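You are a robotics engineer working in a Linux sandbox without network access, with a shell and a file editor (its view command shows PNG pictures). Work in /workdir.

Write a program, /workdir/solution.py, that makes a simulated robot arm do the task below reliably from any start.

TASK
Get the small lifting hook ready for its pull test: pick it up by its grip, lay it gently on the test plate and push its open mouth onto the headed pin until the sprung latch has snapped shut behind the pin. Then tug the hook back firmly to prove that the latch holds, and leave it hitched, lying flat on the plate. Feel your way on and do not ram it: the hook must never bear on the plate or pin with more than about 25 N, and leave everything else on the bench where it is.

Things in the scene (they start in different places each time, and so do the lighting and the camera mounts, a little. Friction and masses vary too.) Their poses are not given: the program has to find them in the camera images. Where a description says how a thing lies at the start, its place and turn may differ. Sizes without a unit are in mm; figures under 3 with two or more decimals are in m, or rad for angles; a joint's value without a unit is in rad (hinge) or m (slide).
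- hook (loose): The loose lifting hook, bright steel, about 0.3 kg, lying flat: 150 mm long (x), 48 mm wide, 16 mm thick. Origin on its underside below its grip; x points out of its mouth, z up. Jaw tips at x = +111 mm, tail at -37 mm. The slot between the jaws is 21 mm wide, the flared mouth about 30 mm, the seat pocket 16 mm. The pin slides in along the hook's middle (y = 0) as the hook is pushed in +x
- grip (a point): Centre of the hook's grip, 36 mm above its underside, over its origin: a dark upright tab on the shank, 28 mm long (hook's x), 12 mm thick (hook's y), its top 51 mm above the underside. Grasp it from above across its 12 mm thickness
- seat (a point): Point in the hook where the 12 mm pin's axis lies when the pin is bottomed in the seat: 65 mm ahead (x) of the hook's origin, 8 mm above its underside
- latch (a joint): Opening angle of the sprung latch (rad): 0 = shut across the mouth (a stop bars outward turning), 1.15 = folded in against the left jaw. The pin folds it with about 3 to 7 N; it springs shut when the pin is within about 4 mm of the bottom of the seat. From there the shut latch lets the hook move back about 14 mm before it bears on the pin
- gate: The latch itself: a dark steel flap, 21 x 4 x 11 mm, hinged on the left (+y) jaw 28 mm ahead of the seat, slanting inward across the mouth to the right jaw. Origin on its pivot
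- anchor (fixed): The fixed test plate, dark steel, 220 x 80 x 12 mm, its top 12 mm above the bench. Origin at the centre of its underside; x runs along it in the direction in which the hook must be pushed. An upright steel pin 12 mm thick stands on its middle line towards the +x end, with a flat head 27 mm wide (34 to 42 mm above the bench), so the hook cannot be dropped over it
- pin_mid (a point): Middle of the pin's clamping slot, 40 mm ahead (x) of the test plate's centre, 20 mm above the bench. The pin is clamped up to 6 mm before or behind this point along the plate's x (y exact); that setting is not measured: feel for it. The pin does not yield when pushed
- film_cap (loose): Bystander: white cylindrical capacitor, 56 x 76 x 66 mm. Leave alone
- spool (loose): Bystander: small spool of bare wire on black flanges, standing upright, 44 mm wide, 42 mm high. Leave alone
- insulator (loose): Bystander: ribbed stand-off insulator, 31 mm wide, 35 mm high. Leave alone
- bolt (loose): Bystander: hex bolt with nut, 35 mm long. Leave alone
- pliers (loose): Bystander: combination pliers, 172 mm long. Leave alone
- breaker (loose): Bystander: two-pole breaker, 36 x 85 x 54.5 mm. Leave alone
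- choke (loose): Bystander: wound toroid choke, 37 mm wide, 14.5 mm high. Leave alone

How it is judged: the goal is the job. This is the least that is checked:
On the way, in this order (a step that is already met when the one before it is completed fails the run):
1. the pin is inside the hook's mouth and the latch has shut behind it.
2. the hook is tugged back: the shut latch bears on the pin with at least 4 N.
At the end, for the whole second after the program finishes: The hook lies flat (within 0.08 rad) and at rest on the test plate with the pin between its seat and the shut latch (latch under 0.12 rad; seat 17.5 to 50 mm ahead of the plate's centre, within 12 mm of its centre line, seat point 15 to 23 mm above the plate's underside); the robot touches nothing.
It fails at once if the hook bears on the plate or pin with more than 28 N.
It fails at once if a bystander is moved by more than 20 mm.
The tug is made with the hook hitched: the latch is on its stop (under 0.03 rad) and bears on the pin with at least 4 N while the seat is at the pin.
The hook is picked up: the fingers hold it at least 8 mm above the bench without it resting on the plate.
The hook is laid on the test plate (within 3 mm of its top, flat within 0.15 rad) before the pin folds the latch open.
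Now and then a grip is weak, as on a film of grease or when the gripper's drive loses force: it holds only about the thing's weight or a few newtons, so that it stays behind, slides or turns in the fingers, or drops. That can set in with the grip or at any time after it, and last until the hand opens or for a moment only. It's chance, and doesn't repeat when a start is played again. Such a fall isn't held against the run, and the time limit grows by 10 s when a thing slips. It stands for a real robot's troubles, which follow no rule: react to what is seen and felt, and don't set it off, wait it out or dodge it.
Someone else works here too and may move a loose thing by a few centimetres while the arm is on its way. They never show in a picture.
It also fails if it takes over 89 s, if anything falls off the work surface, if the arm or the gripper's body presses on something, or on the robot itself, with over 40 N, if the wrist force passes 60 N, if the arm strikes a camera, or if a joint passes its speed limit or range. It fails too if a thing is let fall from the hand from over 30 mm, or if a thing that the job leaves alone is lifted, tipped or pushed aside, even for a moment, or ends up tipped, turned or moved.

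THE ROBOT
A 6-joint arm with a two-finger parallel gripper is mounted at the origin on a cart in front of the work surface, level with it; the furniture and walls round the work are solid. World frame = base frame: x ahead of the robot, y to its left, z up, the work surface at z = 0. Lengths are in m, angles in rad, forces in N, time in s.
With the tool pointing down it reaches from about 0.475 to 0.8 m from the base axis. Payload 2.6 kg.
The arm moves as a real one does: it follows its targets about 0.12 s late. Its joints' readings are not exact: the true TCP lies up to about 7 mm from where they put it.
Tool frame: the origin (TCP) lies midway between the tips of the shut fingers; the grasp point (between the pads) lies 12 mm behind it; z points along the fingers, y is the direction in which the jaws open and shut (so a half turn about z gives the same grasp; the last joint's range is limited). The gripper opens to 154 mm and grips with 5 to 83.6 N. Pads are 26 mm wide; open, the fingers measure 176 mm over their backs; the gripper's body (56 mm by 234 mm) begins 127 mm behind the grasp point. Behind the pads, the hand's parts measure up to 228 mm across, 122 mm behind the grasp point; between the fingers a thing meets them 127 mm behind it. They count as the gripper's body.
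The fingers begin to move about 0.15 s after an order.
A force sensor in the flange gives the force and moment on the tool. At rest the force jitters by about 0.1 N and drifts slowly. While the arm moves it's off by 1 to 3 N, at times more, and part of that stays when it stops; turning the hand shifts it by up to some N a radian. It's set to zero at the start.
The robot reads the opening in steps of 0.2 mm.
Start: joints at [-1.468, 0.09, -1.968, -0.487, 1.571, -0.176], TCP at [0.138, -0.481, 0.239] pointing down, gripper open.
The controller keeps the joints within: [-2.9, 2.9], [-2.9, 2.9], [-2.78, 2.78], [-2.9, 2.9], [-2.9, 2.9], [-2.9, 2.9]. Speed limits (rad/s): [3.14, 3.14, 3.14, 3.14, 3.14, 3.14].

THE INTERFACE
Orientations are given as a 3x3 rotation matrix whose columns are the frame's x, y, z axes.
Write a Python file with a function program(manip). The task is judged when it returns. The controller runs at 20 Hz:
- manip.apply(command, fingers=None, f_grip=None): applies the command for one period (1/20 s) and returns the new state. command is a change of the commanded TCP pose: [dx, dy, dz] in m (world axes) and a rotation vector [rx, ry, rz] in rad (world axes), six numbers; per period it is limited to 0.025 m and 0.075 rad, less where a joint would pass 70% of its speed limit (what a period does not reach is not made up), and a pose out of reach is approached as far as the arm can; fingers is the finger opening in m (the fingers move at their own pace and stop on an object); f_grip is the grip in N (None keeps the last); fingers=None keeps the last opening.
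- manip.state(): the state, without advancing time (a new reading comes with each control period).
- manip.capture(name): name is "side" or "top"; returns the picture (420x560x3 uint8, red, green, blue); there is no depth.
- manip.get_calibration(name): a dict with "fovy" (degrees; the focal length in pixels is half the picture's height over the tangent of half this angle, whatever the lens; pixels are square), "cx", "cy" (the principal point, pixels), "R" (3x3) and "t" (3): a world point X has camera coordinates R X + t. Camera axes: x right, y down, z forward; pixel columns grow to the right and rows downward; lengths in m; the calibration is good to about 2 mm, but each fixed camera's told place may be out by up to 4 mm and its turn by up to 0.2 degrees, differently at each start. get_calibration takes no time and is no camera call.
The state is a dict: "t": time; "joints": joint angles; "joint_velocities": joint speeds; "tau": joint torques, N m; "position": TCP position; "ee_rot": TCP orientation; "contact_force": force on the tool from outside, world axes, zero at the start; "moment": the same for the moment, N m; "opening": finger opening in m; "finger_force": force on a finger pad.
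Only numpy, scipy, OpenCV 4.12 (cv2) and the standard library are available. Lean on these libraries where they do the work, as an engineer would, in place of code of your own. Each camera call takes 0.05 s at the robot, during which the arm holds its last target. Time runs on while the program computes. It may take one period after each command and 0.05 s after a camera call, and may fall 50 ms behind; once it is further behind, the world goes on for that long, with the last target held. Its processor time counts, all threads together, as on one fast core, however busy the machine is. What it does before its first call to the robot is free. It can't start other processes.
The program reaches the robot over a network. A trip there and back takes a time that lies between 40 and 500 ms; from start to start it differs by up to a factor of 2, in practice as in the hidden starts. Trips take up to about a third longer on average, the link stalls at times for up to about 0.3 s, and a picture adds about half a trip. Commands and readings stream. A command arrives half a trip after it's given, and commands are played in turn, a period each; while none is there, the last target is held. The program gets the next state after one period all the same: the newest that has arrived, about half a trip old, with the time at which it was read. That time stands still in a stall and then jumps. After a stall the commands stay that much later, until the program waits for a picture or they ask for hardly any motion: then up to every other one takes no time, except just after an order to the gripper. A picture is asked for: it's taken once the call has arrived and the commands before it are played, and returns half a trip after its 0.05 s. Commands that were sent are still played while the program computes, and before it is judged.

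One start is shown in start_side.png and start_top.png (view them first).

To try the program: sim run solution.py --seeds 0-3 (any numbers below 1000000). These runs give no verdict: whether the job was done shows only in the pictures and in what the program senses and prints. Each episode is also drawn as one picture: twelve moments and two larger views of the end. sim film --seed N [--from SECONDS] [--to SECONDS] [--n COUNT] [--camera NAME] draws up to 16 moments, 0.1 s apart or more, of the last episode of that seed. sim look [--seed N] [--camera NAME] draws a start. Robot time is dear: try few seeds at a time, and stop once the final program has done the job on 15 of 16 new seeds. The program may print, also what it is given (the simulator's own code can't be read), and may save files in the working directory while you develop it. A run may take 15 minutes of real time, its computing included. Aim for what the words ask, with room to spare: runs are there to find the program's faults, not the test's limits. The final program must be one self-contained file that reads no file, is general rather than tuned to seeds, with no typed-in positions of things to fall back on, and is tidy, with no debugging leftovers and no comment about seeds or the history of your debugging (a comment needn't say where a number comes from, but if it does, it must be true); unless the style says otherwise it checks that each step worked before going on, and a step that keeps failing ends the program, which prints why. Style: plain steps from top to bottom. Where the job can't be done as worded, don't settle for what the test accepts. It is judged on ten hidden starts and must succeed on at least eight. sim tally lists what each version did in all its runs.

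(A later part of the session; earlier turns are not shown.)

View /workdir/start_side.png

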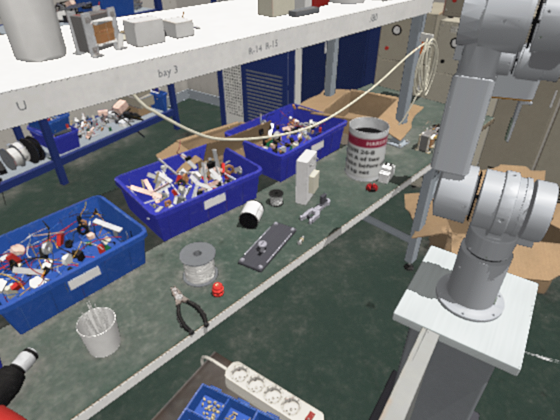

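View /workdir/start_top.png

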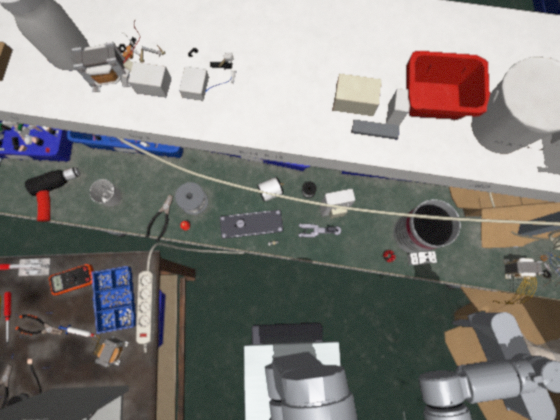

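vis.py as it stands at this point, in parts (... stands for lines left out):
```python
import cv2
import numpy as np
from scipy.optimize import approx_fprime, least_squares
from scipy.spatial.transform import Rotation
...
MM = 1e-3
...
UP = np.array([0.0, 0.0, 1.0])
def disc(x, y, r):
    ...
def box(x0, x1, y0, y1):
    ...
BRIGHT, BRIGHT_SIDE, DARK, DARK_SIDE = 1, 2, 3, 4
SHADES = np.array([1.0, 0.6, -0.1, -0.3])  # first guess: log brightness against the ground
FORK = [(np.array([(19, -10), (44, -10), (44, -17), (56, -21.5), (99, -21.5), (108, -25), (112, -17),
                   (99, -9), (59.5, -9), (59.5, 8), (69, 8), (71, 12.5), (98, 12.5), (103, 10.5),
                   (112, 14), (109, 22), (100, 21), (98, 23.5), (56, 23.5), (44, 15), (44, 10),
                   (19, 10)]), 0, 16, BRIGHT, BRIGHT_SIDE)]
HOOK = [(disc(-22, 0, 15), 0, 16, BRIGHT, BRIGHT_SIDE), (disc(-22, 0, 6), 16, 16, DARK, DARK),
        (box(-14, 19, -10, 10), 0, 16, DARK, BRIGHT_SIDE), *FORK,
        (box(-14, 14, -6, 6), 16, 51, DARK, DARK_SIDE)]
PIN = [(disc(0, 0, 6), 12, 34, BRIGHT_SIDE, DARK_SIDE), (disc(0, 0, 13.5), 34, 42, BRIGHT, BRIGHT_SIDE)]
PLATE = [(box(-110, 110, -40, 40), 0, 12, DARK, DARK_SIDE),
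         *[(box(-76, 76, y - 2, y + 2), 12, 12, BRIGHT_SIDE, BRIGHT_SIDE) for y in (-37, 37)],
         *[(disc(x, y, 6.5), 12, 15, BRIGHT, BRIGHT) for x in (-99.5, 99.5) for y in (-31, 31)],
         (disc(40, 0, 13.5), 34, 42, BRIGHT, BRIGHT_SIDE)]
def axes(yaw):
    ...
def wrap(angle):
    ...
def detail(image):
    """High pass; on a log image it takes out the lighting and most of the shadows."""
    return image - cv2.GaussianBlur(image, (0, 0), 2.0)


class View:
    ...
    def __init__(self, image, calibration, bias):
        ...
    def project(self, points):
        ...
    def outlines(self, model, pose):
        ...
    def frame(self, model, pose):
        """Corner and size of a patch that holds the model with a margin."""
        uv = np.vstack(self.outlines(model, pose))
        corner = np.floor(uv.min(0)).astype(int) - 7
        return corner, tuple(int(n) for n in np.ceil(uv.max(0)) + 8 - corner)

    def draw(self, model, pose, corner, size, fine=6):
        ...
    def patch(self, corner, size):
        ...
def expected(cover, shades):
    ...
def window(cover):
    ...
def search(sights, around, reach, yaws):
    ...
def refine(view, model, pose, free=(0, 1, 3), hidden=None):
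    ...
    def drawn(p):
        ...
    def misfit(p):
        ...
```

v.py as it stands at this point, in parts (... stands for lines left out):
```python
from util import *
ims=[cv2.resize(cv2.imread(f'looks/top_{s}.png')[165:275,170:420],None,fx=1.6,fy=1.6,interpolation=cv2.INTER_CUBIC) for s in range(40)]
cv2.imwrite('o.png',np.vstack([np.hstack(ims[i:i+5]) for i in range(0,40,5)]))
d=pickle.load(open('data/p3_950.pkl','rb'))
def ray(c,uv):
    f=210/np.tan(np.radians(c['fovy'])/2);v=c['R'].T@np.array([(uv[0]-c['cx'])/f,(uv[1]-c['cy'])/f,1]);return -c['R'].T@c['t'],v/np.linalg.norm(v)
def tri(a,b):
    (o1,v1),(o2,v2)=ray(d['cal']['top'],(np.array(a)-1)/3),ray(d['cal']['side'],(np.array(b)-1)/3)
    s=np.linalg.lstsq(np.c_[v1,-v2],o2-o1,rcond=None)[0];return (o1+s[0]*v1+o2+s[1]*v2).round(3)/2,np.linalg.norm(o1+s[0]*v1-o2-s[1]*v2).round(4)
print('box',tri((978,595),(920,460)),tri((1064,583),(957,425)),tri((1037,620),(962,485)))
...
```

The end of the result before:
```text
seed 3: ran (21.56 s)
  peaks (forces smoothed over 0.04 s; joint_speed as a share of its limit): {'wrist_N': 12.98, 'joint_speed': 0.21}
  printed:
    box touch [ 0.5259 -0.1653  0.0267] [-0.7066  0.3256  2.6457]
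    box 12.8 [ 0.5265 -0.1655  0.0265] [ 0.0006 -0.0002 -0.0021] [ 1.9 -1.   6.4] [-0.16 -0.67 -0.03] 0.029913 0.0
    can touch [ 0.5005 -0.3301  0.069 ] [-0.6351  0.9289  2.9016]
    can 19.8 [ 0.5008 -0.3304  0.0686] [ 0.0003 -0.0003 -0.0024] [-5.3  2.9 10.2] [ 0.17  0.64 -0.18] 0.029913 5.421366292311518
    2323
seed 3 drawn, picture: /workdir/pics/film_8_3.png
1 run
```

```bash
cd /workdir; cat > can.py <<'E'
from vis import *
import pickle
D=pickle.load(open('D.pk','rb'));ims=[]
for s,(V,r) in enumerate(D):
    v=V['top'];h=r['h','top'][0];img=cv2.imread(f'looks/top_{s}.png')
    X,Y=np.meshgrid(np.arange(.68,.3,-.001),np.arange(-.15,-.62,-.001),indexing='ij')
    a=cv2.remap(img,v.project(np.dstack([X,Y,X*0+.203])).astype(np.float32),None,cv2.INTER_CUBIC)
    g=np.log(a.astype(np.float32).mean(2)+5);best=(0,)
    for R in range(62,74,2):
        t=np.zeros((161,161),np.float32);cv2.circle(t,(80,80),R,1,4);t=cv2.GaussianBlur(t,(0,0),2);t-=cv2.GaussianBlur(t,(0,0),5)
        m=cv2.matchTemplate(g-cv2.GaussianBlur(g,(0,0),5),t,cv2.TM_CCOEFF_NORMED);_,mx,_,l=cv2.minMaxLoc(m)
        if mx>best[0]:best=(mx,R,l[0]+80,l[1]+80)
    c=np.array([.68-best[3]/1e3,-.15-best[2]/1e3,0]);d=(c-h[:3])@axes(h[3])*1e3
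    cl=np.hypot(max(abs(d[0])-28,0),max(abs(d[1])-117,0))-best[1]-3
    print(s,round(best[0],2),best[1],c[:2],d[:2].round(),'clear',round(cl),'yaw',round(np.degrees(h[3])))
    if cl<45:
        cv2.circle(a,best[2:],best[1],(0,255,0),1);P=np.c_[box(-28,28,-117,117),np.zeros(4)]/1e3@axes(h[3]).T+h[:3]
        cv2.polylines(a,[np.c_[(-.15-P[:,1])*1e3,(.68-P[:,0])*1e3].astype(np.int32)],True,(0,0,255));ims.append(a)
ims+=[ims[0]*0]*(-len(ims)%3)
cv2.imwrite('o.png',np.vstack([np.hstack(ims[i:i+3]) for i in range(0,len(ims),3)]))
E
python3 can.py
```

View /workdir/o.png

```text
0 0.43 72 [ 0.49  -0.468] [-137. -153.] clear 40 yaw 53
1 0.46 72 [ 0.52  -0.447] [-184.  -77.] clear 81 yaw 72
2 0.41 72 [ 0.521 -0.448] [ -75. -180.] clear 3 yaw 41
3 0.45 72 [ 0.51  -0.455] [-240.   -4.] clear 137 yaw 96
4 0.42 72 [ 0.51 -0.45] [-196. -130.] clear 93 yaw 77
5 0.43 70 [ 0.512 -0.443] [ -44. -178.] clear -10 yaw 33
6 0.47 72 [ 0.5   -0.439] [-167.  -49.] clear 64 yaw 82
7 0.47 72 [ 0.514 -0.437] [-235. -174.] clear 139 yaw 61
8 0.42 72 [ 0.54  -0.446] [-214. -201.] clear 129 yaw 61
9 0.43 70 [ 0.465 -0.453] [-259. -141.] clear 159 yaw 64
10 0.44 70 [ 0.513 -0.423] [ -41. -129.] clear -55 yaw 39
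11 0.39 72 [ 0.475 -0.457] [-218. -112.] clear 115 yaw 72
12 0.45 70 [ 0.49  -0.434] [-278. -129.] clear 177 yaw 71
13 0.38 72 [ 0.522 -0.464] [-292.  -81.] clear 189 yaw 76
14 0.4 72 [ 0.487 -0.456] [-235.  -18.] clear 132 yaw 93
15 0.46 72 [ 0.473 -0.458] [-240. -126.] clear 137 yaw 69
16 0.46 72 [ 0.493 -0.449] [-269. -139.] clear 167 yaw 62
17 0.44 72 [ 0.516 -0.462] [-119. -160.] clear 26 yaw 58
18 0.43 70 [ 0.476 -0.448] [-280. -108.] clear 179 yaw 76
19 0.43 70 [ 0.498 -0.438] [-238. -145.] clear 139 yaw 65
20 0.43 72 [ 0.506 -0.435] [-138.  -59.] clear 35 yaw 76
21 0.43 70 [ 0.48 -0.43] [-304.  -88.] clear 203 yaw 83
22 0.41 70 [ 0.468 -0.444] [-157. -111.] clear 56 yaw 61
23 0.39 70 [ 0.539 -0.428] [-309.  -88.] clear 208 yaw 86
24 0.43 72 [ 0.506 -0.466] [-280.  -28.] clear 177 yaw 91
25 0.4 72 [ 0.545 -0.436] [-290. -137.] clear 187 yaw 69
26 0.45 72 [ 0.474 -0.437] [-261.  -44.] clear 158 yaw 84
27 0.49 70 [ 0.5   -0.425] [-265.  -66.] clear 164 yaw 80
28 0.44 72 [ 0.538 -0.438] [-244.   20.] clear 141 yaw 99
29 0.45 72 [ 0.472 -0.449] [-221. -129.] clear 119 yaw 67
30 0.42 72 [ 0.502 -0.451] [-306.  -88.] clear 203 yaw 71
31 0.49 72 [ 0.541 -0.44 ] [-175.   10.] clear 72 yaw 96
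32 0.43 72 [ 0.527 -0.441] [ -56. -158.] clear -25 yaw 50
33 0.38 72 [ 0.428 -0.448] [-295.  -60.] clear 192 yaw 79
34 0.48 72 [ 0.522 -0.452] [-352.  -98.] clear 249 yaw 80
35 0.48 72 [ 0.509 -0.449] [-147. -136.] clear 46 yaw 69
36 0.5 72 [ 0.468 -0.458] [-188.  -66.] clear 85 yaw 74
37 0.39 72 [ 0.494 -0.454] [-173. -206.] clear 95 yaw 50
38 0.46 72 [ 0.44  -0.452] [-326. -190.] clear 232 yaw 63
39 0.37 72 [ 0.517 -0.461] [-242.   23.] clear 139 yaw 94
```

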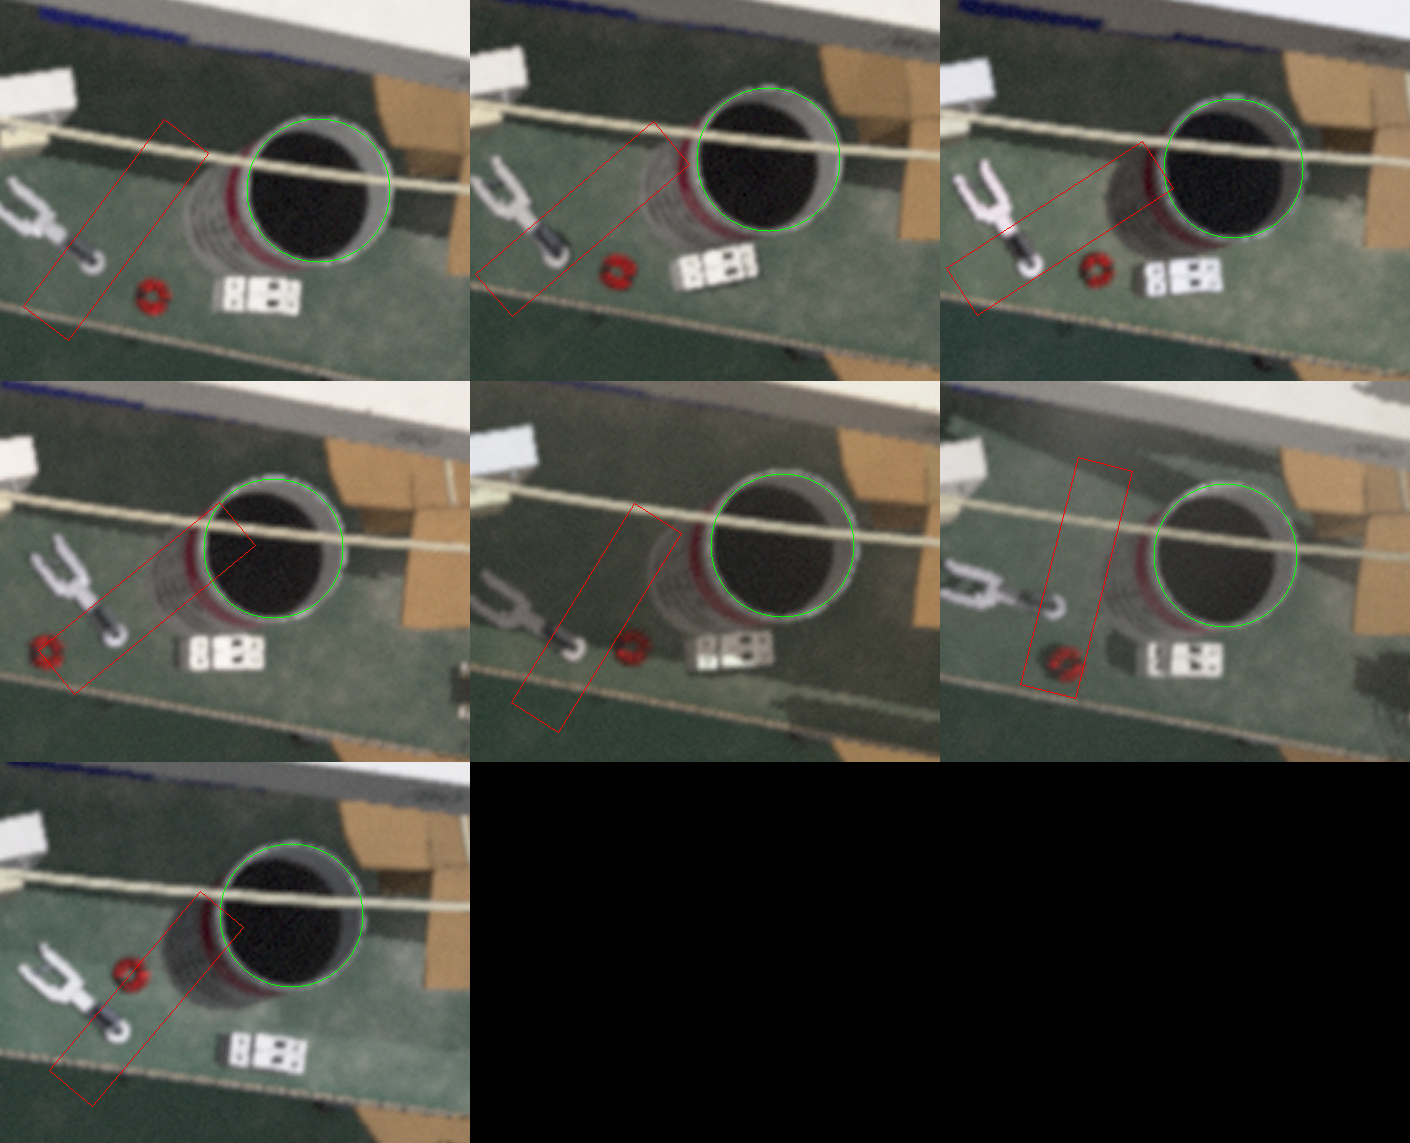

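```bash
cd /workdir; cat > solution.py <<'E'
"""Hitch the lifting hook to the pin on the test plate and prove its latch with a tug.

Things are found by drawing simple models of them into the camera pictures and fitting
the drawings. The contacts with plate, seat and latch are found by feel.
"""
import cv2
import numpy as np
from scipy.optimize import approx_fprime, least_squares
from scipy.spatial.transform import Rotation

cv2.setNumThreads(1)

MM = 1e-3
UP = np.array([0.0, 0.0, 1.0])
PERIOD = 0.05

PLATE_TOP = 12 * MM
SEAT = 65 * MM           # ahead of the hook's origin
HOOK_WEIGHT = 3.0
GRIP_FORCE = 60.0
OPEN = 50 * MM
PADS = 12 * MM           # from the grasp point to the TCP
GRASP_HEIGHT = 45 * MM   # high on the tab, so that the gripper's body clears the box behind the hook
HOVER_HEIGHT = 100 * MM  # the gripper's body clears the can, the wrist stays under the shelf
LIFT = 26 * MM
RUN_UP = 72 * MM         # from seat to pin when the hook is laid down
FREE_OF_PIN = 58 * MM    # from seat to pin when the jaws are still clear of the pin
GLIDE = 0.8 * MM         # the hook's weight is taken off the plate while it slides
ATTEMPTS = 5
LAST_ATTEMPT_AT = 80.0


class Setback(Exception):
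    """A step did not work."""


def axes(yaw):
    c, s = np.cos(yaw), np.sin(yaw)
    return np.array([[c, -s, 0], [s, c, 0], [0, 0, 1]])


def wrap(angle):
    return (angle + np.pi) % (2 * np.pi) - np.pi


def ahead(pose, distance):
    """The pose [x, y, z, yaw] moved along its own x axis."""
    return pose + np.r_[distance * axes(pose[3])[:, 0], 0]


def seen_from(pose, other):
    """The place of `other` in the frame of `pose`."""
    return (other[:3] - pose[:3]) @ axes(pose[3])


# ---------------------------------------------------------------------------- models
# A model is a list of upright prisms, drawn in order:
# (outline, bottom, top, shade of the top, shade of the sides), in mm.

def disc(x, y, r):
    a = np.linspace(0, 2 * np.pi, 16, endpoint=False)
    return np.c_[x + r * np.cos(a), y + r * np.sin(a)]


def box(x0, x1, y0, y1):
    return np.array([(x0, y0), (x1, y0), (x1, y1), (x0, y1)], float)


BRIGHT, DULL, DARK, BLACK = 1, 2, 3, 4
SHADES = np.array([0.85, 0.3, 0.05, -0.5])  # usual log brightness of each against the bench

FORK = [(np.array([(84, -9), (88, -9), (95, 11), (91, 12)]), 3, 14, DARK, BLACK),
        (np.array([(20.5, -8.7), (44, -8.7), (43.2, -15.2), (58.7, -19.6), (101, -20), (110, -22.5),
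                   (113.3, -16.1), (98.7, -8.5), (58.8, -8.2), (58.8, 8), (68.2, 7.5), (69, 12.7),
                   (98, 14), (102.5, 11), (113, 14.3), (110.6, 22.5), (100, 21), (99, 23.3),
                   (59, 23.6), (43.6, 14.3), (43.3, 8.8), (20.5, 8.8)]), 0, 16, BRIGHT, DULL)]
HOOK = [(disc(-22, 0, 14), 0, 16, BRIGHT, DULL), (disc(-22, 0, 6), 16, 16, BLACK, BLACK),
        (box(-14, 19, -10, 10), 0, 16, DARK, DULL), *FORK, (box(-14, 14, -6, 6), 16, 51, DARK, BLACK)]
PLATE = [(box(-110, 110, -40, 40), 0, 12, DARK, BLACK), (box(20, 60, -5.5, 5.5), 12, 12, BLACK, BLACK),
         *[(box(-75, 75, y - 2.1, y + 2.1), 12.7, 12.7, BRIGHT, BRIGHT) for y in (-37.2, 37.2)],
         *[(disc(x, y, 6.5), 12, 14.6, BRIGHT, DULL) for x in (-99.2, 99.2) for y in (-30.8, 30.8)]]
PIN_STEM = [(disc(0, 0, 7.7), 12, 12, DULL, DULL), (disc(0, 0, 6), 12, 34, DULL, DULL)]
PIN_HEAD = [(disc(0, 0, 13.5), 34, 42, BRIGHT, DULL)]
ANCHOR = PLATE + [(outline + (40, 0), *rest) for outline, *rest in PIN_STEM + PIN_HEAD]
CAN_RADIUS, CAN_HEIGHT = 74 * MM, 203 * MM
CAN_RIM = [(disc(0, 0, 74), 16, 16, BRIGHT, BRIGHT), (disc(0, 0, 69), 16, 16, DARK, DARK)]


# ---------------------------------------------------------------------------- vision

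def detail(image):
    """High pass; on a log image it takes out the lighting and most of the shadows."""
    return image - cv2.GaussianBlur(image, (0, 0), 2.0)


def expected(cover, shades):
    return detail(np.log1p(cover @ np.expm1(shades)).astype(np.float32))


def window(cover):
    return cv2.dilate((cover.sum(2) > 0.3).astype(np.uint8), np.ones((3, 3)), iterations=2) > 0


class View:
    """A fresh picture from one camera. `bias` is where the camera sees a thing, less where it is."""

    def __init__(self, manip, name, bias=(0, 0, 0)):
        image, calibration = manip.capture(name), manip.get_calibration(name)
        self.R = np.array(calibration["R"])
        self.t = np.array(calibration["t"]) + self.R @ bias
        self.focal = image.shape[0] / 2 / np.tan(np.radians(calibration["fovy"]) / 2)
        self.centre = np.array([calibration["cx"], calibration["cy"]])
        self.blur = {"top": 0.87, "side": 0.62}[name]
        self.detail = detail(np.log(image.astype(np.float32).mean(2) + 5))

    def project(self, points):
        p = points @ self.R.T + self.t
        return self.centre + self.focal * p[..., :2] / p[..., 2:]

    def corners(self, prism, pose):
        """A prism's bottom and top corners, in pixels."""
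        outline, bottom, top = prism[:3]
        local = np.c_[np.tile(outline, (2, 1)), np.repeat([bottom, top], len(outline))] * MM
        return self.project(local @ axes(pose[3]).T + pose[:3])

    def frame(self, model, pose):
        """Corner and size of a patch that holds the model with a margin."""
        uv = np.vstack([self.corners(prism, pose) for prism in model])
        corner = np.floor(uv.min(0)) - 7
        return corner, tuple(int(n) for n in np.ceil(uv.max(0)) + 8 - corner)

    def patch(self, corner, size):
        return cv2.getRectSubPix(self.detail, size, tuple(corner + (np.array(size) - 1) / 2))

    def draw(self, scene, corner, size, fine=6):
        """The share of each pixel of the patch that each shade covers. A scene lists (model, pose)."""
        canvas = np.zeros((size[1] * fine, size[0] * fine), np.uint8)
        for model, pose in scene:
            for prism in model:
                outline, bottom, top, top_shade, side_shade = prism
                uv = (self.corners(prism, pose) - corner + 0.5) * fine - 0.5
                uv = np.round(uv * 16).astype(np.int32)
                n = len(outline)
                for i in range(n if top > bottom else 0):
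                    j = (i + 1) % n
                    cv2.fillConvexPoly(canvas, uv[[i, j, j + n, i + n]], side_shade, shift=4)
                cv2.fillPoly(canvas, [uv[n:]], top_shade, shift=4)
        cover = [cv2.resize(cv2.compare(canvas, shade, cv2.CMP_EQ), size, interpolation=cv2.INTER_AREA)
                 for shade in (BRIGHT, DULL, DARK, BLACK)]
        return cv2.GaussianBlur(np.dstack(cover).astype(np.float32) / 255, (0, 0), self.blur)

    def search(self, model, around, reach, yaws):
        """The pose, within `reach` in x and y, at which the model matches best, and its score."""
        reach = np.broadcast_to(reach, 2)
        dx, dy = np.meshgrid(np.arange(-reach[0], reach[0], 2 * MM), np.arange(-reach[1], reach[1], 2 * MM))
        places = np.dstack([dx, dy, 0 * dx]) + around
        shift = self.project(places + 16 * MM * UP) - self.project(around + 16 * MM * UP)
        low, high = np.floor(shift.min((0, 1))), np.ceil(shift.max((0, 1)))
        shift = (shift - low).astype(np.float32)
        results = []
        for yaw in yaws:
            pose = np.r_[around, yaw]
            corner, size = self.frame(model, pose)
            cover = self.draw([(model, pose)], corner, size, fine=3)
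            mask = window(cover).astype(np.float32)
            template = np.tanh(expected(cover, SHADES) / 0.2) * mask
            area = np.tanh(self.patch(corner + low, tuple(int(n) for n in size + high - low + 1)) / 0.2)
            energy = cv2.matchTemplate(area ** 2, mask, cv2.TM_CCORR) + 0.005 * mask.sum()
            match = cv2.matchTemplate(area, template, cv2.TM_CCORR) / np.sqrt(energy * (template ** 2).sum())
            match = cv2.remap(match, shift, None, cv2.INTER_LINEAR)
            best = np.unravel_index(np.argmax(match), match.shape)
            results.append((np.r_[places[best], yaw], match[best]))
        return max(results, key=lambda result: result[1])

    def fit(self, model, pose, under=(), over=()):
        """Refine x, y and yaw, with the shades free. Returns the pose and its correlation with the
        picture. `under` and `over` are the scenes behind and in front of the model."""
        corner, size = self.frame(model, pose)
        mask = window(self.draw([(model, pose)], corner, size))
        seen = self.patch(corner, size)[mask]
        covers = {}

        def moved(p):
            return pose + [p[4] * MM, p[5] * MM, 0, p[6] * 0.015]

        def drawn(p):
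            key = tuple(p[4:])
            if key not in covers:
                covers[key] = self.draw([*under, (model, moved(p)), *over], corner, size)
            return expected(covers[key], p[:4])[mask]

        def misfit(p):
            return np.r_[drawn(p) - seen, 0.1 * (p[:4] - SHADES), 0.002 * p[4:]]

        def slopes(p):
            steps = np.repeat([0.01, 0.6], [4, 3])
            return (approx_fprime(p, misfit, steps) + approx_fprime(p, misfit, -steps)) / 2

        p = least_squares(misfit, np.r_[SHADES, 0, 0, 0], slopes, loss="soft_l1", f_scale=0.04,
                          x_scale=np.repeat([0.3, 2.0], [4, 3]), max_nfev=12, ftol=1e-3).x
        return moved(p), np.corrcoef(drawn(p), seen)[0, 1]


class Bench:
    """Where the plate, pin, hook and can are, as last seen."""

    MIDDLE, REACH = np.array([0.55, 0.0, 0.0]), (0.2, 0.5)  # the area that is searched
    GOOD_FIT = 0.6

    def __init__(self, manip):
        self.manip = manip

    def survey(self):
        top, side = View(self.manip, "top"), View(self.manip, "side")
        plate, _ = top.search(ANCHOR, self.MIDDLE, self.REACH, np.arange(0, np.pi, 0.1))
        plate, quality = max((top.fit(ANCHOR, plate + [0, 0, 0, turn]) for turn in (0, -np.pi)),
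                             key=lambda result: result[1])
        if quality < self.GOOD_FIT:
            raise Setback("the test plate is not to be seen")
        pin, _ = top.fit(PIN_STEM + PIN_HEAD, ahead(plate, 40 * MM), under=[(PLATE, plate)])
        self.plate, self.plate_bias = self.reconcile(side, ANCHOR, plate)
        self.pin = ahead(self.plate, np.clip(seen_from(plate, pin)[0], 34 * MM, 46 * MM))
        self.hook, self.bench_bias = self.reconcile(side, HOOK, self.find_hook(top))
        can, score = top.search(CAN_RIM, self.MIDDLE + (CAN_HEIGHT - 16 * MM) * UP, (0.2, 0.6), [0])
        self.can = can if score > 0.25 else None

    def reconcile(self, side, model, pose):
        """Blend the top camera's pose with the side camera's. Returns it and the side camera's bias."""
        other, quality = side.fit(model, side.search(model, pose[:3], 25 * MM, [pose[3]])[0])
        if quality < self.GOOD_FIT:
            raise Setback("the two cameras do not show the same thing")
        gap = (other - pose)[:3]
        return pose + np.r_[0.3 * gap, 0], 0.7 * gap

    def find_hook(self, top):
        """Search the whole area in a top view that the arm does not block."""
        hook, _ = top.search(HOOK, self.MIDDLE, self.REACH, np.arange(-np.pi, np.pi, 0.1))
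        hook, quality = top.fit(HOOK, hook)
        if quality < self.GOOD_FIT:
            raise Setback("no hook lying flat is to be seen")
        return self.resting(hook)

    def resting(self, hook):
        """The pose at the height of what lies under the hook's centre of mass."""
        x, y, _ = seen_from(self.plate, ahead(hook, 30 * MM))
        return np.r_[hook[:2], PLATE_TOP if abs(x) < 110 * MM and abs(y) < 40 * MM else 0, hook[3]]

    def sight_hook(self, model, guess, reach, turn=0.0):
        """Find the hook near `guess` with the side camera, which sees under the hand."""
        at_plate = np.linalg.norm(seen_from(self.plate, guess)) < 0.15
        side = View(self.manip, "side", self.plate_bias if at_plate else self.bench_bias)
        hook, _ = side.search(model, guess[:3], reach, guess[3] + np.arange(-turn, turn + 0.01, 0.1))
        hook, quality = side.fit(model, hook, under=[(PLATE, self.plate), (PIN_STEM, self.pin)],
                                 over=[(PIN_HEAD, self.pin)])
        if quality < self.GOOD_FIT:
            raise Setback("the hook is not where it should be")
        self.hook = hook
        return hook

    def seat_to_pin(self):
        """How far the pin is ahead of the hook's seat, and to the left of it."""
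        return seen_from(ahead(self.hook, SEAT), self.pin)[:2]

    def hook_faces_pin(self):
        """Whether the hook lies on the plate so that it can be pushed on from there."""
        gap, left = self.seat_to_pin()
        return (self.hook[2] == PLATE_TOP and abs(wrap(self.hook[3] - self.plate[3])) < 0.35
                and gap > -5 * MM and abs(left) < (30 if gap > FREE_OF_PIN else 9) * MM)

    def lean_for_can(self):
        """The least lean towards the hook's mouth that keeps the gripper's body off the can."""
        if self.can is None:
            return 0.0
        x, y, _ = seen_from(self.hook, self.can)
        for lean in np.arange(0, 0.61, 0.05):
            rear = (122 * np.sin(lean) - 28 * np.cos(lean)) * MM
            if np.hypot(max(rear - x, 0), max(abs(y) - 117 * MM, 0)) > CAN_RADIUS + 12 * MM:
                return lean
        raise Setback("the hook lies too close to the can")


# ---------------------------------------------------------------------------- arm

class Arm:
    """Keeps the commanded grasp point and hand, and watches force and grip in every period."""

    def __init__(self, manip):
        self.manip = manip
        self.state = manip.state()
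        self.stale = 0               # periods since the last new reading
        self.gripping = False
        self.rest_height = None      # where the held hook may be let go
        self.offset = np.zeros(3)    # the arm's reading of a place, less the cameras'
        self.yaw = self.lean = 0.0
        self.zero = np.zeros(3)
        self.adopt_reading()

    def measured(self):
        return self.state["position"] - PADS * self.state["ee_rot"][:, 2]

    def force(self):
        return self.state["contact_force"] - self.zero

    def adopt_reading(self):
        """With the arm at rest and free, the reading is the controller's target."""
        self.point, self.hand = self.measured(), Rotation.from_matrix(self.state["ee_rot"])

    def tick(self, point=None, hand=None, **fingers):
        point = self.point if point is None else point
        hand = self.hand if hand is None else hand
        shift = point - self.point + PADS * (hand.apply(UP) - self.hand.apply(UP))
        before = self.state["t"]
        self.state = self.manip.apply(np.r_[shift, (hand * self.hand.inv()).as_rotvec()], **fingers)
        self.point, self.hand = point, hand
        self.stale = self.stale + 1 if self.state["t"] == before else 0
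        if self.gripping and not self.holds_tab():
            self.gripping = False
            raise Setback("the grip gave way")

    def holds_tab(self):
        return 9 * MM < self.state["opening"] < 14 * MM and self.state["finger_force"] > 0.7 * GRIP_FORCE

    def wait(self, seconds):
        for _ in range(round(seconds / PERIOD)):
            self.tick()

    def tare(self):
        """Wait until the arm has arrived, then take its force reading as zero."""
        for _ in range(30):
            if np.linalg.norm(self.measured() - self.point) < 0.6 * MM:
                break
            self.tick()
        readings = []
        for _ in range(8):
            self.tick()
            readings.append(self.state["contact_force"])
        self.zero = np.mean(readings[3:], axis=0)

    def hand_for(self, yaw, lean):
        """Pointing down with the jaws across `yaw`, by the nearer of the two half turns."""
        hands = [Rotation.from_euler("ZYXZ"[:3], [yaw, lean, np.pi]) * Rotation.from_euler("z", half)
                 for half in (0, np.pi)]
        return min(hands, key=lambda hand: (hand * self.hand.inv()).magnitude())

    def move(self, point, speed, yaw=None, lean=None, arc=False):
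        """Move smoothly, on a line or on an arc round the base. Stops and yields if it meets something."""
        self.yaw = self.yaw if yaw is None else yaw
        self.lean = self.lean if lean is None else lean
        start, hand = self.point, self.hand
        turn = (self.hand_for(self.yaw, self.lean) * hand.inv()).as_rotvec()
        swing = wrap(np.arctan2(point[1], point[0]) - np.arctan2(start[1], start[0])) if arc else 0.0
        seconds = max(np.linalg.norm(point - start) / speed, np.linalg.norm(turn) / 0.7, 0.25)
        force = self.state["contact_force"]
        for s in np.linspace(0, 1, int(seconds / PERIOD) + 2)[1:]:
            s = s * s * (3 - 2 * s)
            self.tick(axes(swing * s) @ (start + s * (point @ axes(swing) - start)),
                      Rotation.from_rotvec(s * turn) * hand)
            bump = self.state["contact_force"] - force
            if min(np.linalg.norm(bump), np.linalg.norm(self.force())) > 12:
                self.jump(self.measured() + 3 * MM * bump / np.linalg.norm(bump))
                raise Setback("the hand met something on its way")

    def jump(self, point):
        """Change the target as fast as the controller takes it."""
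        steps = int(np.linalg.norm(point - self.point) / (10 * MM)) + 1
        for between in np.linspace(self.point, point, steps + 1)[1:]:
            self.tick(between)

    def relax(self, direction):
        """Take back the part of the target that lies beyond a contact."""
        self.jump(self.point + direction * (direction @ (self.measured() - self.point)))

    def feel(self, direction, distance, speed, limit, give=False):
        """Creep along `direction` until `limit` newtons oppose it; returns whether they did. With
        `give` the hand yields sideways to the pin, and a little upwards to the plate."""
        start = self.point
        left = np.cross(UP, direction)
        while (self.point - start) @ direction < distance:
            force = self.force()
            if -force @ direction > limit:
                return True
            if np.linalg.norm(force) > 18:
                self.jump(self.measured())
                raise Setback("the hook is jamming")
            velocity = speed * direction
            if give:
                velocity = velocity + 0.3 * MM * (force @ left - np.clip(force @ left, -1.5, 1.5)) * left
                if self.point[2] < self.rest_height + 2 * MM:
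                    velocity = velocity + 0.15 * MM * max(force[2] - 3, 0) * UP
            self.tick(self.point + velocity * PERIOD * (self.stale < 2))
        return False

    def fingers(self, opening):
        """Order the fingers and give them time to get there."""
        self.gripping = False
        self.tick(fingers=opening, f_grip=GRIP_FORCE)
        self.wait(0.6)


# ---------------------------------------------------------------------------- steps

def swing_to(arm, bearing, yaw=None):
    """Swing round the base on the near side of the things on the bench."""
    arm.move(axes(bearing) @ [0.48, 0, 0.16], 0.2, yaw=yaw, lean=0.0, arc=True)


def bearing_of(pose):
    return np.arctan2(pose[1], pose[0])


def hover_over(arm, hook):
    return hook[:3] * [1, 1, 0] + arm.offset + HOVER_HEIGHT * UP


def approach(arm, bench):
    swing_to(arm, bearing_of(bench.hook), bench.hook[3])
    arm.move(hover_over(arm, bench.hook), 0.12)


def search_afresh(arm, bench):
    """Move the arm out of the top camera's way and look for the hook everywhere."""
    swing_to(arm, bearing_of(arm.point))
    swing_to(arm, bearing_of(arm.point) - 0.6)
    arm.wait(0.2)
    bench.hook = bench.find_hook(View(arm.manip, "top"))
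    approach(arm, bench)


def look_from_hover(arm, bench):
    """The hook may have been moved since it was last seen, so look just before going down."""
    arm.wait(0.4)
    hook = bench.sight_hook(HOOK, bench.hook, 70 * MM, turn=0.6)
    if bench.resting(hook)[2] != hook[2]:
        bench.sight_hook(HOOK, bench.resting(hook), 30 * MM, turn=0.2)
    arm.wait(0.15)
    arm.adopt_reading()


def grasp(arm, bench):
    hook = bench.hook
    arm.move(hover_over(arm, hook), 0.08, yaw=hook[3], lean=bench.lean_for_can())
    point = hook[:3] + arm.offset + GRASP_HEIGHT * UP
    arm.move(point + 10 * MM * UP, 0.06)
    arm.move(point, 0.02)
    arm.tare()
    arm.rest_height = point[2]
    arm.fingers(0.0)
    bench.sight_hook(FORK, hook, 20 * MM)
    arm.wait(0.1)
    if not arm.holds_tab():
        raise Setback("the fingers have no firm hold of the grip")
    arm.gripping = True
    arm.zero = arm.zero - HOOK_WEIGHT * UP


def lift(arm, bench):
    gap, left = bench.seat_to_pin()
    if bench.hook[2] > 0 and -10 * MM < gap < RUN_UP - 8 * MM and abs(left) < 45 * MM:
        back = -axes(arm.yaw)[:, 0]
        if arm.feel(back, RUN_UP - gap, 6 * MM, 8):
            arm.relax(back)
            raise Setback("the hook is caught under the pin's head")
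        bench.hook = ahead(bench.hook, gap - RUN_UP)
    rise = LIFT + 28 * MM * arm.lean  # a leaning hand hangs lower
    raised = bench.hook + np.r_[rise * UP, 0]
    arm.move(arm.point + rise * UP, 0.035)
    arm.wait(0.3)
    try:
        hook = bench.sight_hook(FORK, raised, 16 * MM)
        if np.linalg.norm(seen_from(ahead(raised, SEAT), ahead(hook, SEAT))) > 8 * MM:
            raise Setback("the hook hangs askew in the fingers")
    except Setback:
        bench.hook = raised - np.r_[rise * UP, 0]
        raise


def lay_on_plate(arm, bench):
    goal = ahead(bench.pin, -SEAT - RUN_UP) + np.r_[PLATE_TOP * UP, 0]
    point = arm.point + (goal - bench.hook)[:3]
    arm.move(arm.point, 0.1, yaw=goal[3])
    bench.hook, arm.rest_height = None, point[2] + 3 * MM
    arm.move(np.r_[point[:2], arm.point[2]], 0.12)
    bench.hook = goal
    arm.move(point + 5 * MM * UP, 0.02)
    arm.tare()
    if not arm.feel(-UP, 17 * MM, 2.5 * MM, 2):
        raise Setback("the hook did not touch down on the plate")
    arm.relax(UP)
    arm.rest_height = arm.point[2]
    if arm.rest_height > point[2] + 3.5 * MM:
        raise Setback("the hook touched down early, so it has shifted in the fingers")


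def aim_at_pin(arm, bench):
    """Line the mouth up with the pin, both seen in one camera. Returns the way from seat to pin."""
    arm.move(np.r_[arm.point[:2], arm.rest_height + GLIDE], 0.01)
    if bench.seat_to_pin()[0] > FREE_OF_PIN:
        arm.move(arm.point, 0.01, yaw=bench.plate[3])
    arm.wait(0.3)
    hook = bench.sight_hook(FORK, np.r_[bench.hook[:2], PLATE_TOP + GLIDE, arm.yaw], 20 * MM)
    bench.hook[2] = PLATE_TOP
    if abs(wrap(hook[3] - arm.yaw)) > 0.06:  # from the side, a tilted hook looks turned
        raise Setback("the hook is not flat in the fingers")
    forward, left, _ = axes(arm.yaw).T
    arm.offset = left * (left @ (arm.point - hook[:3]))
    way = (bench.pin - ahead(hook, SEAT))[:3]
    gap = way @ forward
    if gap > FREE_OF_PIN:
        arm.move(arm.point + (way @ left) * left + (gap - FREE_OF_PIN) * forward, 0.02)
        arm.tare()
    return min(gap, FREE_OF_PIN)


def push_on(arm, gap):
    forward = axes(arm.yaw)[:, 0]
    last_bit = min(gap, 6 * MM)
    blocked = arm.feel(forward, gap - last_bit, 5 * MM, 12, give=True)
    seated = not blocked and arm.feel(forward, last_bit + 14 * MM, 3 * MM, 8, give=True)
    arm.relax(forward)
    if not seated:
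        raise Setback("the hook is blocked short of its seat" if blocked else "the seat was not felt")


def tug(arm):
    back = -axes(arm.yaw)[:, 0]
    seat = arm.measured()
    caught = arm.feel(back, 28 * MM, 4 * MM, 8, give=True)
    arm.wait(0.7)
    pull, play = -arm.force() @ back, (arm.measured() - seat) @ back
    arm.relax(back)
    if not (caught and pull > 6.5 and 8 * MM < play < 22 * MM):
        raise Setback(f"the tug did not prove the latch ({pull:.1f} N after {play / MM:.0f} mm)")
    arm.move(arm.point - 7 * MM * back, 0.012)
    print(f"The latch held {pull:.1f} N after {play / MM:.0f} mm of play.")


def let_go(arm):
    """Put the hook down if it is still between the fingers, open them and rise clear."""
    arm.gripping = False
    if arm.rest_height is not None and arm.state["opening"] > 5 * MM:
        try:
            arm.move(np.r_[arm.point[:2], min(arm.point[2], arm.rest_height)], 0.025)
        except Setback:
            pass  # it rests on something already
        arm.wait(0.15)
    arm.rest_height = None
    arm.fingers(OPEN)
    arm.tare()
    arm.move(np.r_[arm.point[:2], max(arm.point[2], HOVER_HEIGHT)], 0.06)


def check_hitched(arm, bench):
    arm.wait(0.2)
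    bench.sight_hook(FORK, ahead(np.r_[bench.pin[:2], PLATE_TOP, arm.yaw], -SEAT - 7 * MM), 20 * MM)
    gap, left = bench.seat_to_pin()
    if not (-4 * MM < gap < 18 * MM and abs(left) < 8 * MM):
        raise Setback("the hook does not lie round the pin")


def hitch(arm, bench):
    """One attempt, from above the hook, wherever it lies."""
    try:
        if bench.hook is None:
            raise Setback("the hook was lost on the way")
        look_from_hover(arm, bench)
    except Setback:
        search_afresh(arm, bench)
        look_from_hover(arm, bench)
    grasp(arm, bench)
    if not bench.hook_faces_pin():
        lift(arm, bench)
        lay_on_plate(arm, bench)
    gap = aim_at_pin(arm, bench)
    push_on(arm, gap)
    tug(arm)
    let_go(arm)
    check_hitched(arm, bench)


def program(manip):
    arm, bench = Arm(manip), Bench(manip)
    try:
        arm.tick(fingers=OPEN)
        bench.survey()
        approach(arm, bench)
        for attempt in range(1, ATTEMPTS + 1):
            try:
                hitch(arm, bench)
                print("Done: the hook is hitched and lies on the plate.")
                return
            except Setback as setback:
                print(f"Attempt {attempt} ended at {arm.state['t']:.0f} s: {setback}.")
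                let_go(arm)
            if arm.state["t"] > LAST_ATTEMPT_AT:
                raise Setback("there is no time for another attempt")
        raise Setback(f"{ATTEMPTS} attempts have failed")
    except Setback as setback:
        print(f"Giving up: {setback}.")
E
sed -i 's/"ZYXZ"\[:3\]/"ZYX"/' solution.py
cat > t2.py <<'E'
from solution import *
import pickle,time,sys
np.set_printoptions(precision=1,suppress=True,linewidth=200)
cal=pickle.load(open('data/p3_950.pkl','rb'))['cal']
class M:
    def __init__(s,k):s.k=k
    def capture(s,n):return cv2.imread(f'looks/{n}_{s.k}.png')
    def get_calibration(s,n):return cal[n]
out=[]
of,os_=View.fit,View.search
def f(*a,**k):r=of(*a,**k);out.append('f%.2f'%r[1]);return r
def g(s,m,a,re,y):
    if s.blur<.7:re=.1
    r=os_(s,m,a,re,y);out.append('s%.2f'%r[1]);return r
View.fit,View.search=f,g
S=np.array([1e3,1e3,1e3,57.3])
for k in range(int(sys.argv[1]),40,4):
    b=Bench(M(k));out.clear();t=time.process_time()
    try:b.survey();print(k,*out,b.plate*S,'%.1f'%(seen_from(b.plate,b.pin)[0]*1e3),b.hook*S,b.can[:2]*1e3,'%.2f'%b.lean_for_can(),'%.1fs'%(time.process_time()-t))
    except Setback as e:print(k,*out,e)
E
export OMP_NUM_THREADS=1; for i in 0 1 2 3; do python3 t2.py $i > t$i.txt 2>&1 & done; wait; cat t[0-3].txt | sort -n
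```

```text
0 s0.71 f0.89 f0.76 f0.97 s0.45 f0.84 s0.82 f0.98 s0.58 f0.91 s0.33 [516.1 134.5   0.   79.7] 42.6 [ 460.5 -252.4    0.    52.5] [ 490. -466.] 0.00 3.2s
1 s0.53 f0.79 f0.64 f0.90 s0.32 f0.41 the two cameras do not show the same thing
2 s0.74 f0.87 f0.70 f0.94 s0.51 f0.86 s0.82 f0.93 s0.58 f0.83 s0.40 [532.2 121.3   0.   92.8] 39.6 [ 457.8 -261.5    0.    40.2] [ 520. -446.] 0.15 3.0s
3 s0.76 f0.87 f0.77 f0.97 s0.76 f0.91 s0.89 f0.98 s0.78 f0.95 s0.40 [555.3 112.5   0.   93. ] 35.6 [ 479.5 -217.8    0.    95.7] [ 510. -454.] 0.00 3.2s
4 s0.66 f0.88 f0.73 f0.97 s0.54 f0.81 s0.84 f0.97 s0.74 f0.89 s0.32 [513.2 179.8   0.   84.5] 40.9 [ 426.7 -214.4    0.    77.1] [ 510. -448.] 0.00 3.0s
5 s0.79 f0.85 f0.75 f0.98 s0.53 f0.88 s0.81 f0.96 s0.46 f0.91 s0.40 [547.2  89.4   0.   85.4] 35.0 [ 461.4 -281.4    0.    32.5] [ 512. -442.] 0.50 3.5s
6 s0.72 f0.93 f0.79 f0.98 s0.50 f0.90 s0.88 f0.97 s0.61 f0.88 s0.41 [557.9  45.6   0.   88.5] 39.3 [ 480.7 -277.2    0.    81.9] [ 498. -438.] 0.00 3.1s
7 s0.74 f0.85 f0.71 f0.96 s0.73 f0.92 s0.90 f0.97 s0.69 f0.94 s0.37 [571.1 187.7   0.   93.3] 40.2 [ 472.4 -145.1    0.    60.4] [ 514. -434.] 0.00 2.8s
8 s0.74 f0.89 f0.76 f0.98 s0.70 f0.89 s0.91 f0.98 s0.80 f0.90 s0.39 [518.9 120.3   0.   96.2] 43.2 [ 469.2 -166.4    0.    60.3] [ 540. -444.] 0.00 2.9s
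9 s0.73 f0.89 f0.74 f0.97 s0.22 f0.92 s0.79 f0.97 s0.51 f0.91 s0.38 [566.3 140.5   0.   86. ] 41.2 [ 455.7 -156.8    0.    63.1] [ 464. -454.] 0.00 2.9s
10 s0.76 f0.87 f0.76 f0.98 s0.80 f0.90 s0.80 f0.96 s0.74 f0.86 s0.44 [543.7  92.2   0.   85.7] 35.9 [ 465.4 -297.1    0.    38.6] [ 512. -422.] 0.60 2.9s
11 s0.77 f0.89 f0.80 f0.97 s0.61 f0.87 s0.84 f0.97 s0.61 f0.90 s0.29 [500.5  73.1   0.   79. ] 36.9 [ 444.8 -211.1    0.    71.8] [ 476. -454.] 0.00 3.0s
12 s0.83 f0.92 f0.78 f0.98 s0.39 f0.94 s0.90 f0.98 s0.56 f0.94 s0.42 [526.7 183.9   0.   81. ] 37.5 [ 456.7 -126.5    0.    70.6] [ 490. -432.] 0.00 2.9s
13 s0.75 f0.88 f0.79 f0.97 s0.44 f0.90 s0.85 f0.98 s0.71 f0.92 s0.32 [578.5 122.3   0.   84.3] 36.1 [ 503.3 -153.2    0.    75.7] [ 524. -460.] 0.00 3.1s
14 s0.75 f0.89 f0.76 f0.99 s0.67 f0.86 s0.77 f0.95 s0.73 f0.91 s0.30 [560.2  43.9   0.   81.9] 43.4 [ 465.1 -212.8    0.    92. ] [ 488. -452.] 0.00 2.8s
15 s0.57 f0.79 f0.67 f0.97 s0.25 f0.29 the two cameras do not show the same thing
16 s0.63 f0.88 f0.73 f0.96 s0.28 f0.27 the two cameras do not show the same thing
17 s0.76 f0.81 f0.70 f0.95 s0.51 f0.78 s0.69 f0.92 s0.51 f0.75 s0.31 [562.6  76.2   0.   85.6] 38.7 [ 453.1 -283.9    0.    57.6] [ 518. -458.] 0.00 3.2s
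18 s0.59 f0.89 f0.76 f0.98 s0.23 f0.29 the two cameras do not show the same thing
19 s0.86 f0.91 f0.76 f0.97 s0.64 f0.90 s0.89 f0.97 s0.69 f0.88 s0.44 [545.2  94.5   0.   80.6] 38.2 [ 472.  -157.9    0.    64.3] [ 498. -436.] 0.00 2.7s
20 s0.68 f0.87 f0.74 f0.93 s0.62 f0.83 s0.80 f0.90 s0.64 f0.78 s0.43 [520.6 101.7   0.   88.3] 38.7 [ 482.1 -296.1    0.    75.3] [ 506. -434.] 0.00 2.7s
21 s0.73 f0.83 f0.73 f0.96 s0.31 f0.85 s0.75 f0.94 s0.56 f0.90 s0.40 [554.5 169.5   0.   79.9] 40.1 [ 441.1 -116.3    0.    82.1] [ 480. -430.] 0.00 3.1s
22 s0.82 f0.92 f0.76 f0.97 s0.45 f0.94 s0.88 f0.98 s0.63 f0.92 s0.39 [536.6  91.9   0.   86.9] 39.1 [ 463.6 -246.6    0.    59.8] [ 468. -442.] 0.00 3.0s
23 s0.68 f0.86 f0.71 f0.96 s0.67 f0.86 s0.84 f0.96 s0.76 f0.83 s0.44 [552.8 182.6   0.   85.1] 41.2 [ 474.7 -107.5    0.    85.1] [ 538. -428.] 0.00 2.8s
24 s0.76 f0.90 f0.75 f0.98 s0.23 f0.87 s0.84 f0.97 s0.59 f0.90 s0.31 [530.1 131.1   0.   86.5] 40.9 [ 472.5 -179.     0.    90.8] [ 508. -462.] 0.00 3.0s
25 s0.69 f0.86 f0.79 f0.97 s0.68 f0.84 s0.83 f0.96 s0.80 f0.85 s0.45 [537.5 163.8   0.   89.6] 34.3 [ 524.4 -123.7    0.    68.6] [ 544. -434.] 0.00 3.1s
26 s0.77 f0.90 f0.77 f0.98 s0.42 f0.89 s0.88 f0.98 s0.65 f0.93 s0.36 [576.5  91.    0.   86.8] 42.3 [ 462.2 -172.8    0.    83.8] [ 474. -434.] 0.00 2.9s
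27 s0.57 f0.85 f0.70 f0.97 s0.47 f0.86 s0.83 f0.94 s0.63 f0.85 s0.45 [541.7 174.4   0.   82.8] 43.6 [ 481.9 -161.8    0.    78.9] [ 500. -424.] 0.00 2.9s
28 s0.66 f0.83 f0.75 f0.97 s0.51 f0.88 s0.83 f0.97 s0.78 f0.93 s0.39 [571.6 135.3   0.   90.1] 45.8 [ 520.5 -199.8    0.    98.6] [ 538. -436.] 0.00 2.7s
29 s0.74 f0.89 f0.80 f0.96 s0.52 f0.91 s0.86 f0.98 s0.72 f0.92 s0.35 [526.  122.2   0.   82.1] 35.7 [ 450.5 -198.1    0.    66.4] [ 472. -446.] 0.00 3.0s
30 s0.71 f0.88 f0.74 f0.97 s0.29 f0.83 s0.87 f0.96 s0.45 f0.88 s0.38 [571.2 160.2   0.   86.9] 42.0 [ 518.  -123.4    0.    70.3] [ 502. -450.] 0.00 2.9s
31 s0.72 f0.85 f0.72 f0.94 s0.64 f0.83 s0.88 f0.95 s0.74 f0.88 s0.45 [562.8  99.1   0.   90.2] 40.8 [ 530.  -248.9    0.    95.6] [ 540. -440.] 0.00 2.8s
32 s0.82 f0.90 f0.75 f0.98 s0.69 f0.90 s0.86 f0.97 s0.52 f0.85 s0.39 [553.5 136.7   0.   92.4] 38.0 [ 447.3 -307.3    0.    49.3] [ 526. -440.] 0.50 2.6s
33 s0.52 f0.77 f0.70 f0.89 s0.18 f0.38 the two cameras do not show the same thing
34 s0.68 f0.85 f0.67 f0.96 s0.45 f0.89 s0.82 f0.97 s0.62 f0.92 s0.37 [546.  170.3   0.   90.7] 39.6 [482.8 -87.    0.   79.6] [ 522. -450.] 0.00 3.0s
35 s0.64 f0.84 f0.73 f0.95 s0.81 f0.89 s0.78 f0.97 s0.85 f0.90 s0.37 [544.5  95.5   0.   94.7] 35.6 [ 432.7 -261.8    0.    68.5] [ 510. -446.] 0.00 2.9s
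36 s0.79 f0.91 f0.77 f0.97 s0.43 f0.92 s0.83 f0.97 s0.61 f0.91 s0.36 [571.   95.8   0.   80.4] 40.7 [ 465.2 -257.1    0.    73.5] [ 470. -454.] 0.00 3.2s
37 s0.74 f0.88 f0.71 f0.96 s0.80 f0.87 s0.88 f0.97 s0.78 f0.90 s0.37 [519.5  81.    0.   90.4] 38.2 [ 441.  -172.8    0.    49.8] [ 494. -452.] 0.00 3.0s
38 s0.57 f0.87 f0.74 f0.96 s0.26 f0.23 the two cameras do not show the same thing
39 s0.75 f0.93 f0.78 f0.98 s0.52 f0.92 s0.82 f0.98 s0.73 f0.94 s0.29 [561.8 101.3   0.   84.8] 40.7 [ 527.8 -214.2    0.    92.9] [ 516. -460.] 0.00 3.1s
```

```bash
cd /workdir; sed -i 's/score > 0.25/score > 0.2/' solution.py; cat > dbg_tail.py <<'E'

import pickle as _pk, os as _os
_prog=program
def program(manip):
    np.set_printoptions(precision=1,suppress=True,linewidth=200)
    log=[];pics=[];C={'tag':'','arm':None};S=np.array([1e3,1e3,1e3,57.3])
    class P:
        def state(s):return manip.state()
        def get_calibration(s,n):return manip.get_calibration(n)
        def capture(s,n):
            im=manip.capture(n);pics.append((C['tag']+str(len(pics)),{n:im},manip.state()));return im
        def apply(s,c,**k):
            st=manip.apply(c,**k);a=C['arm'];log.append(dict(st,tag=C['tag'],cmd=a.point.copy(),position=st['position']-PADS*st['ee_rot'][:,2],contact_force=st['contact_force']-a.zero,yaw=a.yaw));return st
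    oi=Arm.__init__
    def init(s,m):oi(s,m);C['arm']=s
    Arm.__init__=init
    of=View.fit;q=[]
    def fit(*a,**k):r=of(*a,**k);q.append('%.2f'%r[1]);return r
    View.fit=fit
    G=globals()
    def wrapf(n):
        f=G[n]
        def w(*a):
            C['tag']=n;i=len(log);arm=C['arm'];p0=arm.measured();r=None
            try:r=f(*a);return r
            finally:
                F=np.array([l['contact_force'] for l in log[i:]] or [np.zeros(3)])@axes(arm.yaw);b=a[1] if len(a)>1 and isinstance(a[1],Bench) else None
                x=''
                if b is not None and b.hook is not None:x='hook %s hand-hook %s dyaw %.3f gap %s'%(b.hook*S,(arm.point-b.hook[:3])@axes(arm.yaw)*1e3,b.hook[3]-arm.yaw,b.seat_to_pin()*1e3)
                if n=='approach':x+=' bias %s %s lean %.2f'%(b.plate_bias*1e3,b.bench_bias*1e3,b.lean_for_can())
                if n in('push_on','tug'):x='gap %s moved %s'%(np.round(a[1]*1e3,1) if len(a)>1 else '',(arm.measured()-p0)@axes(arm.yaw)*1e3)
                if n in('push_on','tug','lay_on_plate','grasp'):x+=' F %s %s'%(F.min(0),F.max(0))
                print('%5.1f %s'%(arm.state['t'],n),*q,x);q.clear()
        G[n]=w
    for n in'approach search_afresh look_from_hover grasp lift lay_on_plate aim_at_pin push_on tug let_go check_hitched'.split():wrapf(n)
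    try:_prog(P())
    finally:
        _pk.dump(dict(log=log,pics=pics,cal={n:manip.get_calibration(n) for n in('top','side')}),open('/workdir/data/r%d.pkl'%_os.getpid(),'wb'));print('log',_os.getpid())
E
cat > go.sh <<'E'
cat solution.py dbg_tail.py > dbg.py; sim run dbg.py --seeds $1
E
sh go.sh 0-1
```

```text
seed 0: ran (48.88 s, 1.12 s of it while the program computed)
  peaks (forces smoothed over 0.04 s; joint_speed as a share of its limit): {'wrist_N': 13.77, 'joint_speed': 0.41}
  printed:
      4.3 approach 0.90 0.75 0.97 0.90 0.98 0.92 hook [ 469.6 -249.9    0.    52.9] hand-hook [  0.   0. 100.] dyaw 0.000 gap [313.8 204.1] bias [-6.1  5.2  0. ] [-5.5  9.   0. ] lean 0.00
      5.5 look_from_hover 0.83 hook [ 468.6 -249.8    0.    53.2] hand-hook [ -1.1  -2.3 103.7] dyaw 0.006 gap [315.5 201.2]
      9.2 grasp 0.91 hook [ 468.8 -251.1    0.    53.9] hand-hook [ 0.9  0.9 45. ] dyaw 0.013 gap [319.  197.2] F [-1.2 -6.3 -0.9] [0.7 0.1 1.2]
     10.2 lift 0.81 hook [ 469.2 -251.    26.    55. ] hand-hook [ 0.6  1.2 45. ] dyaw 0.032 gap [322.3 190.2]
     18.3 lay_on_plate hook [512.6  40.2  12.   80.4] hand-hook [ 1.1  0.8 44.9] dyaw 0.000 gap [72. -0.] F [-0.6 -0.5 -2.2] [2.9 4.2 2.9]
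     22.1 aim_at_pin 0.91 hook [516.4  44.6  12.   81.2] hand-hook [ 5.2  5.8 45.7] dyaw 0.014 gap [67.1  1.1]
     38.2 push_on gap 58.0 moved [66.   4.7  0.5] F [ -8.8  -0.6 -12.2] [5.  4.4 3.5]
    The latch held 10.8 N after 15 mm of play.
     43.9 tug gap  moved [-15.   -0.9   0.9] F [-11.2  -5.  -12.6] [11.1  3.7 -4.2]
     46.7 let_go 
     46.9 check_hitched 0.91 hook [521.2 104.7  12.   80.9] hand-hook [-0.8  2.7 88. ] dyaw 0.007 gap [ 7.  -2.7]
    Done: the hook is hitched and lies on the plate.
    log 2418
seed 1: ran (48.73 s, 1.09 s of it while the program computed)
  peaks (forces smoothed over 0.04 s; joint_speed as a share of its limit): {'wrist_N': 12.76, 'joint_speed': 0.33}
  printed:
      4.6 approach 0.80 0.63 0.89 0.82 0.95 0.92 hook [ 489.6 -255.5    0.    71.4] hand-hook [  0.   0. 100.] dyaw 0.000 gap [414.3 108. ] bias [ 1.7 -3.9  0. ] [ 1.8 -6.1  0. ] lean 0.00
      5.9 look_from_hover 0.92 hook [ 489.6 -255.4    0.    72. ] hand-hook [ -2.1  -1.  103.7] dyaw 0.011 gap [415.4 102.6]
      9.9 grasp 0.91 hook [ 489.9 -255.7    0.    72.4] hand-hook [ 0.2  0.4 45. ] dyaw 0.007 gap [416.2  99.6] F [-2.1  0.1 -0.8] [0.5 3.7 1.2]
     11.0 lift 0.90 hook [ 488.9 -254.8   26.    72.1] hand-hook [-0.4 -0.9 45. ] dyaw 0.001 gap [415.2 101.1]
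     19.3 lay_on_plate hook [525.1  97.   12.   83.7] hand-hook [-0.5 -0.8 45. ] dyaw 0.000 gap [72.  0.] F [-1.8 -3.1 -1.8] [1.9 0.6 3.1]
     23.5 aim_at_pin 0.75 hook [527.4  97.6  12.   82.8] hand-hook [11.9  4.6 45.8] dyaw -0.016 gap [71.2  4.3]
     37.3 push_on gap 58.0 moved [58.3  1.8  0.3] F [-8.4 -1.5 -8.6] [2.8 3.4 3.7]
    The latch held 12.0 N after 15 mm of play.
     43.5 tug gap  moved [-15.5  -1.6   1.7] F [-11.3  -5.1 -10. ] [12.   2.1 -2.3]
     46.4 let_go 
     46.6 check_hitched 0.77 hook [529.2 160.3  12.   82.6] hand-hook [-1.4 -0.6 88. ] dyaw -0.019 gap [ 8.7 -1.5]
    Done: the hook is hitched and lies on the plate.
    log 2417
seed 0 drawn, picture: /workdir/pics/film_10_0.png
seed 1 drawn, picture: /workdir/pics/film_10_1.png
2 run
```

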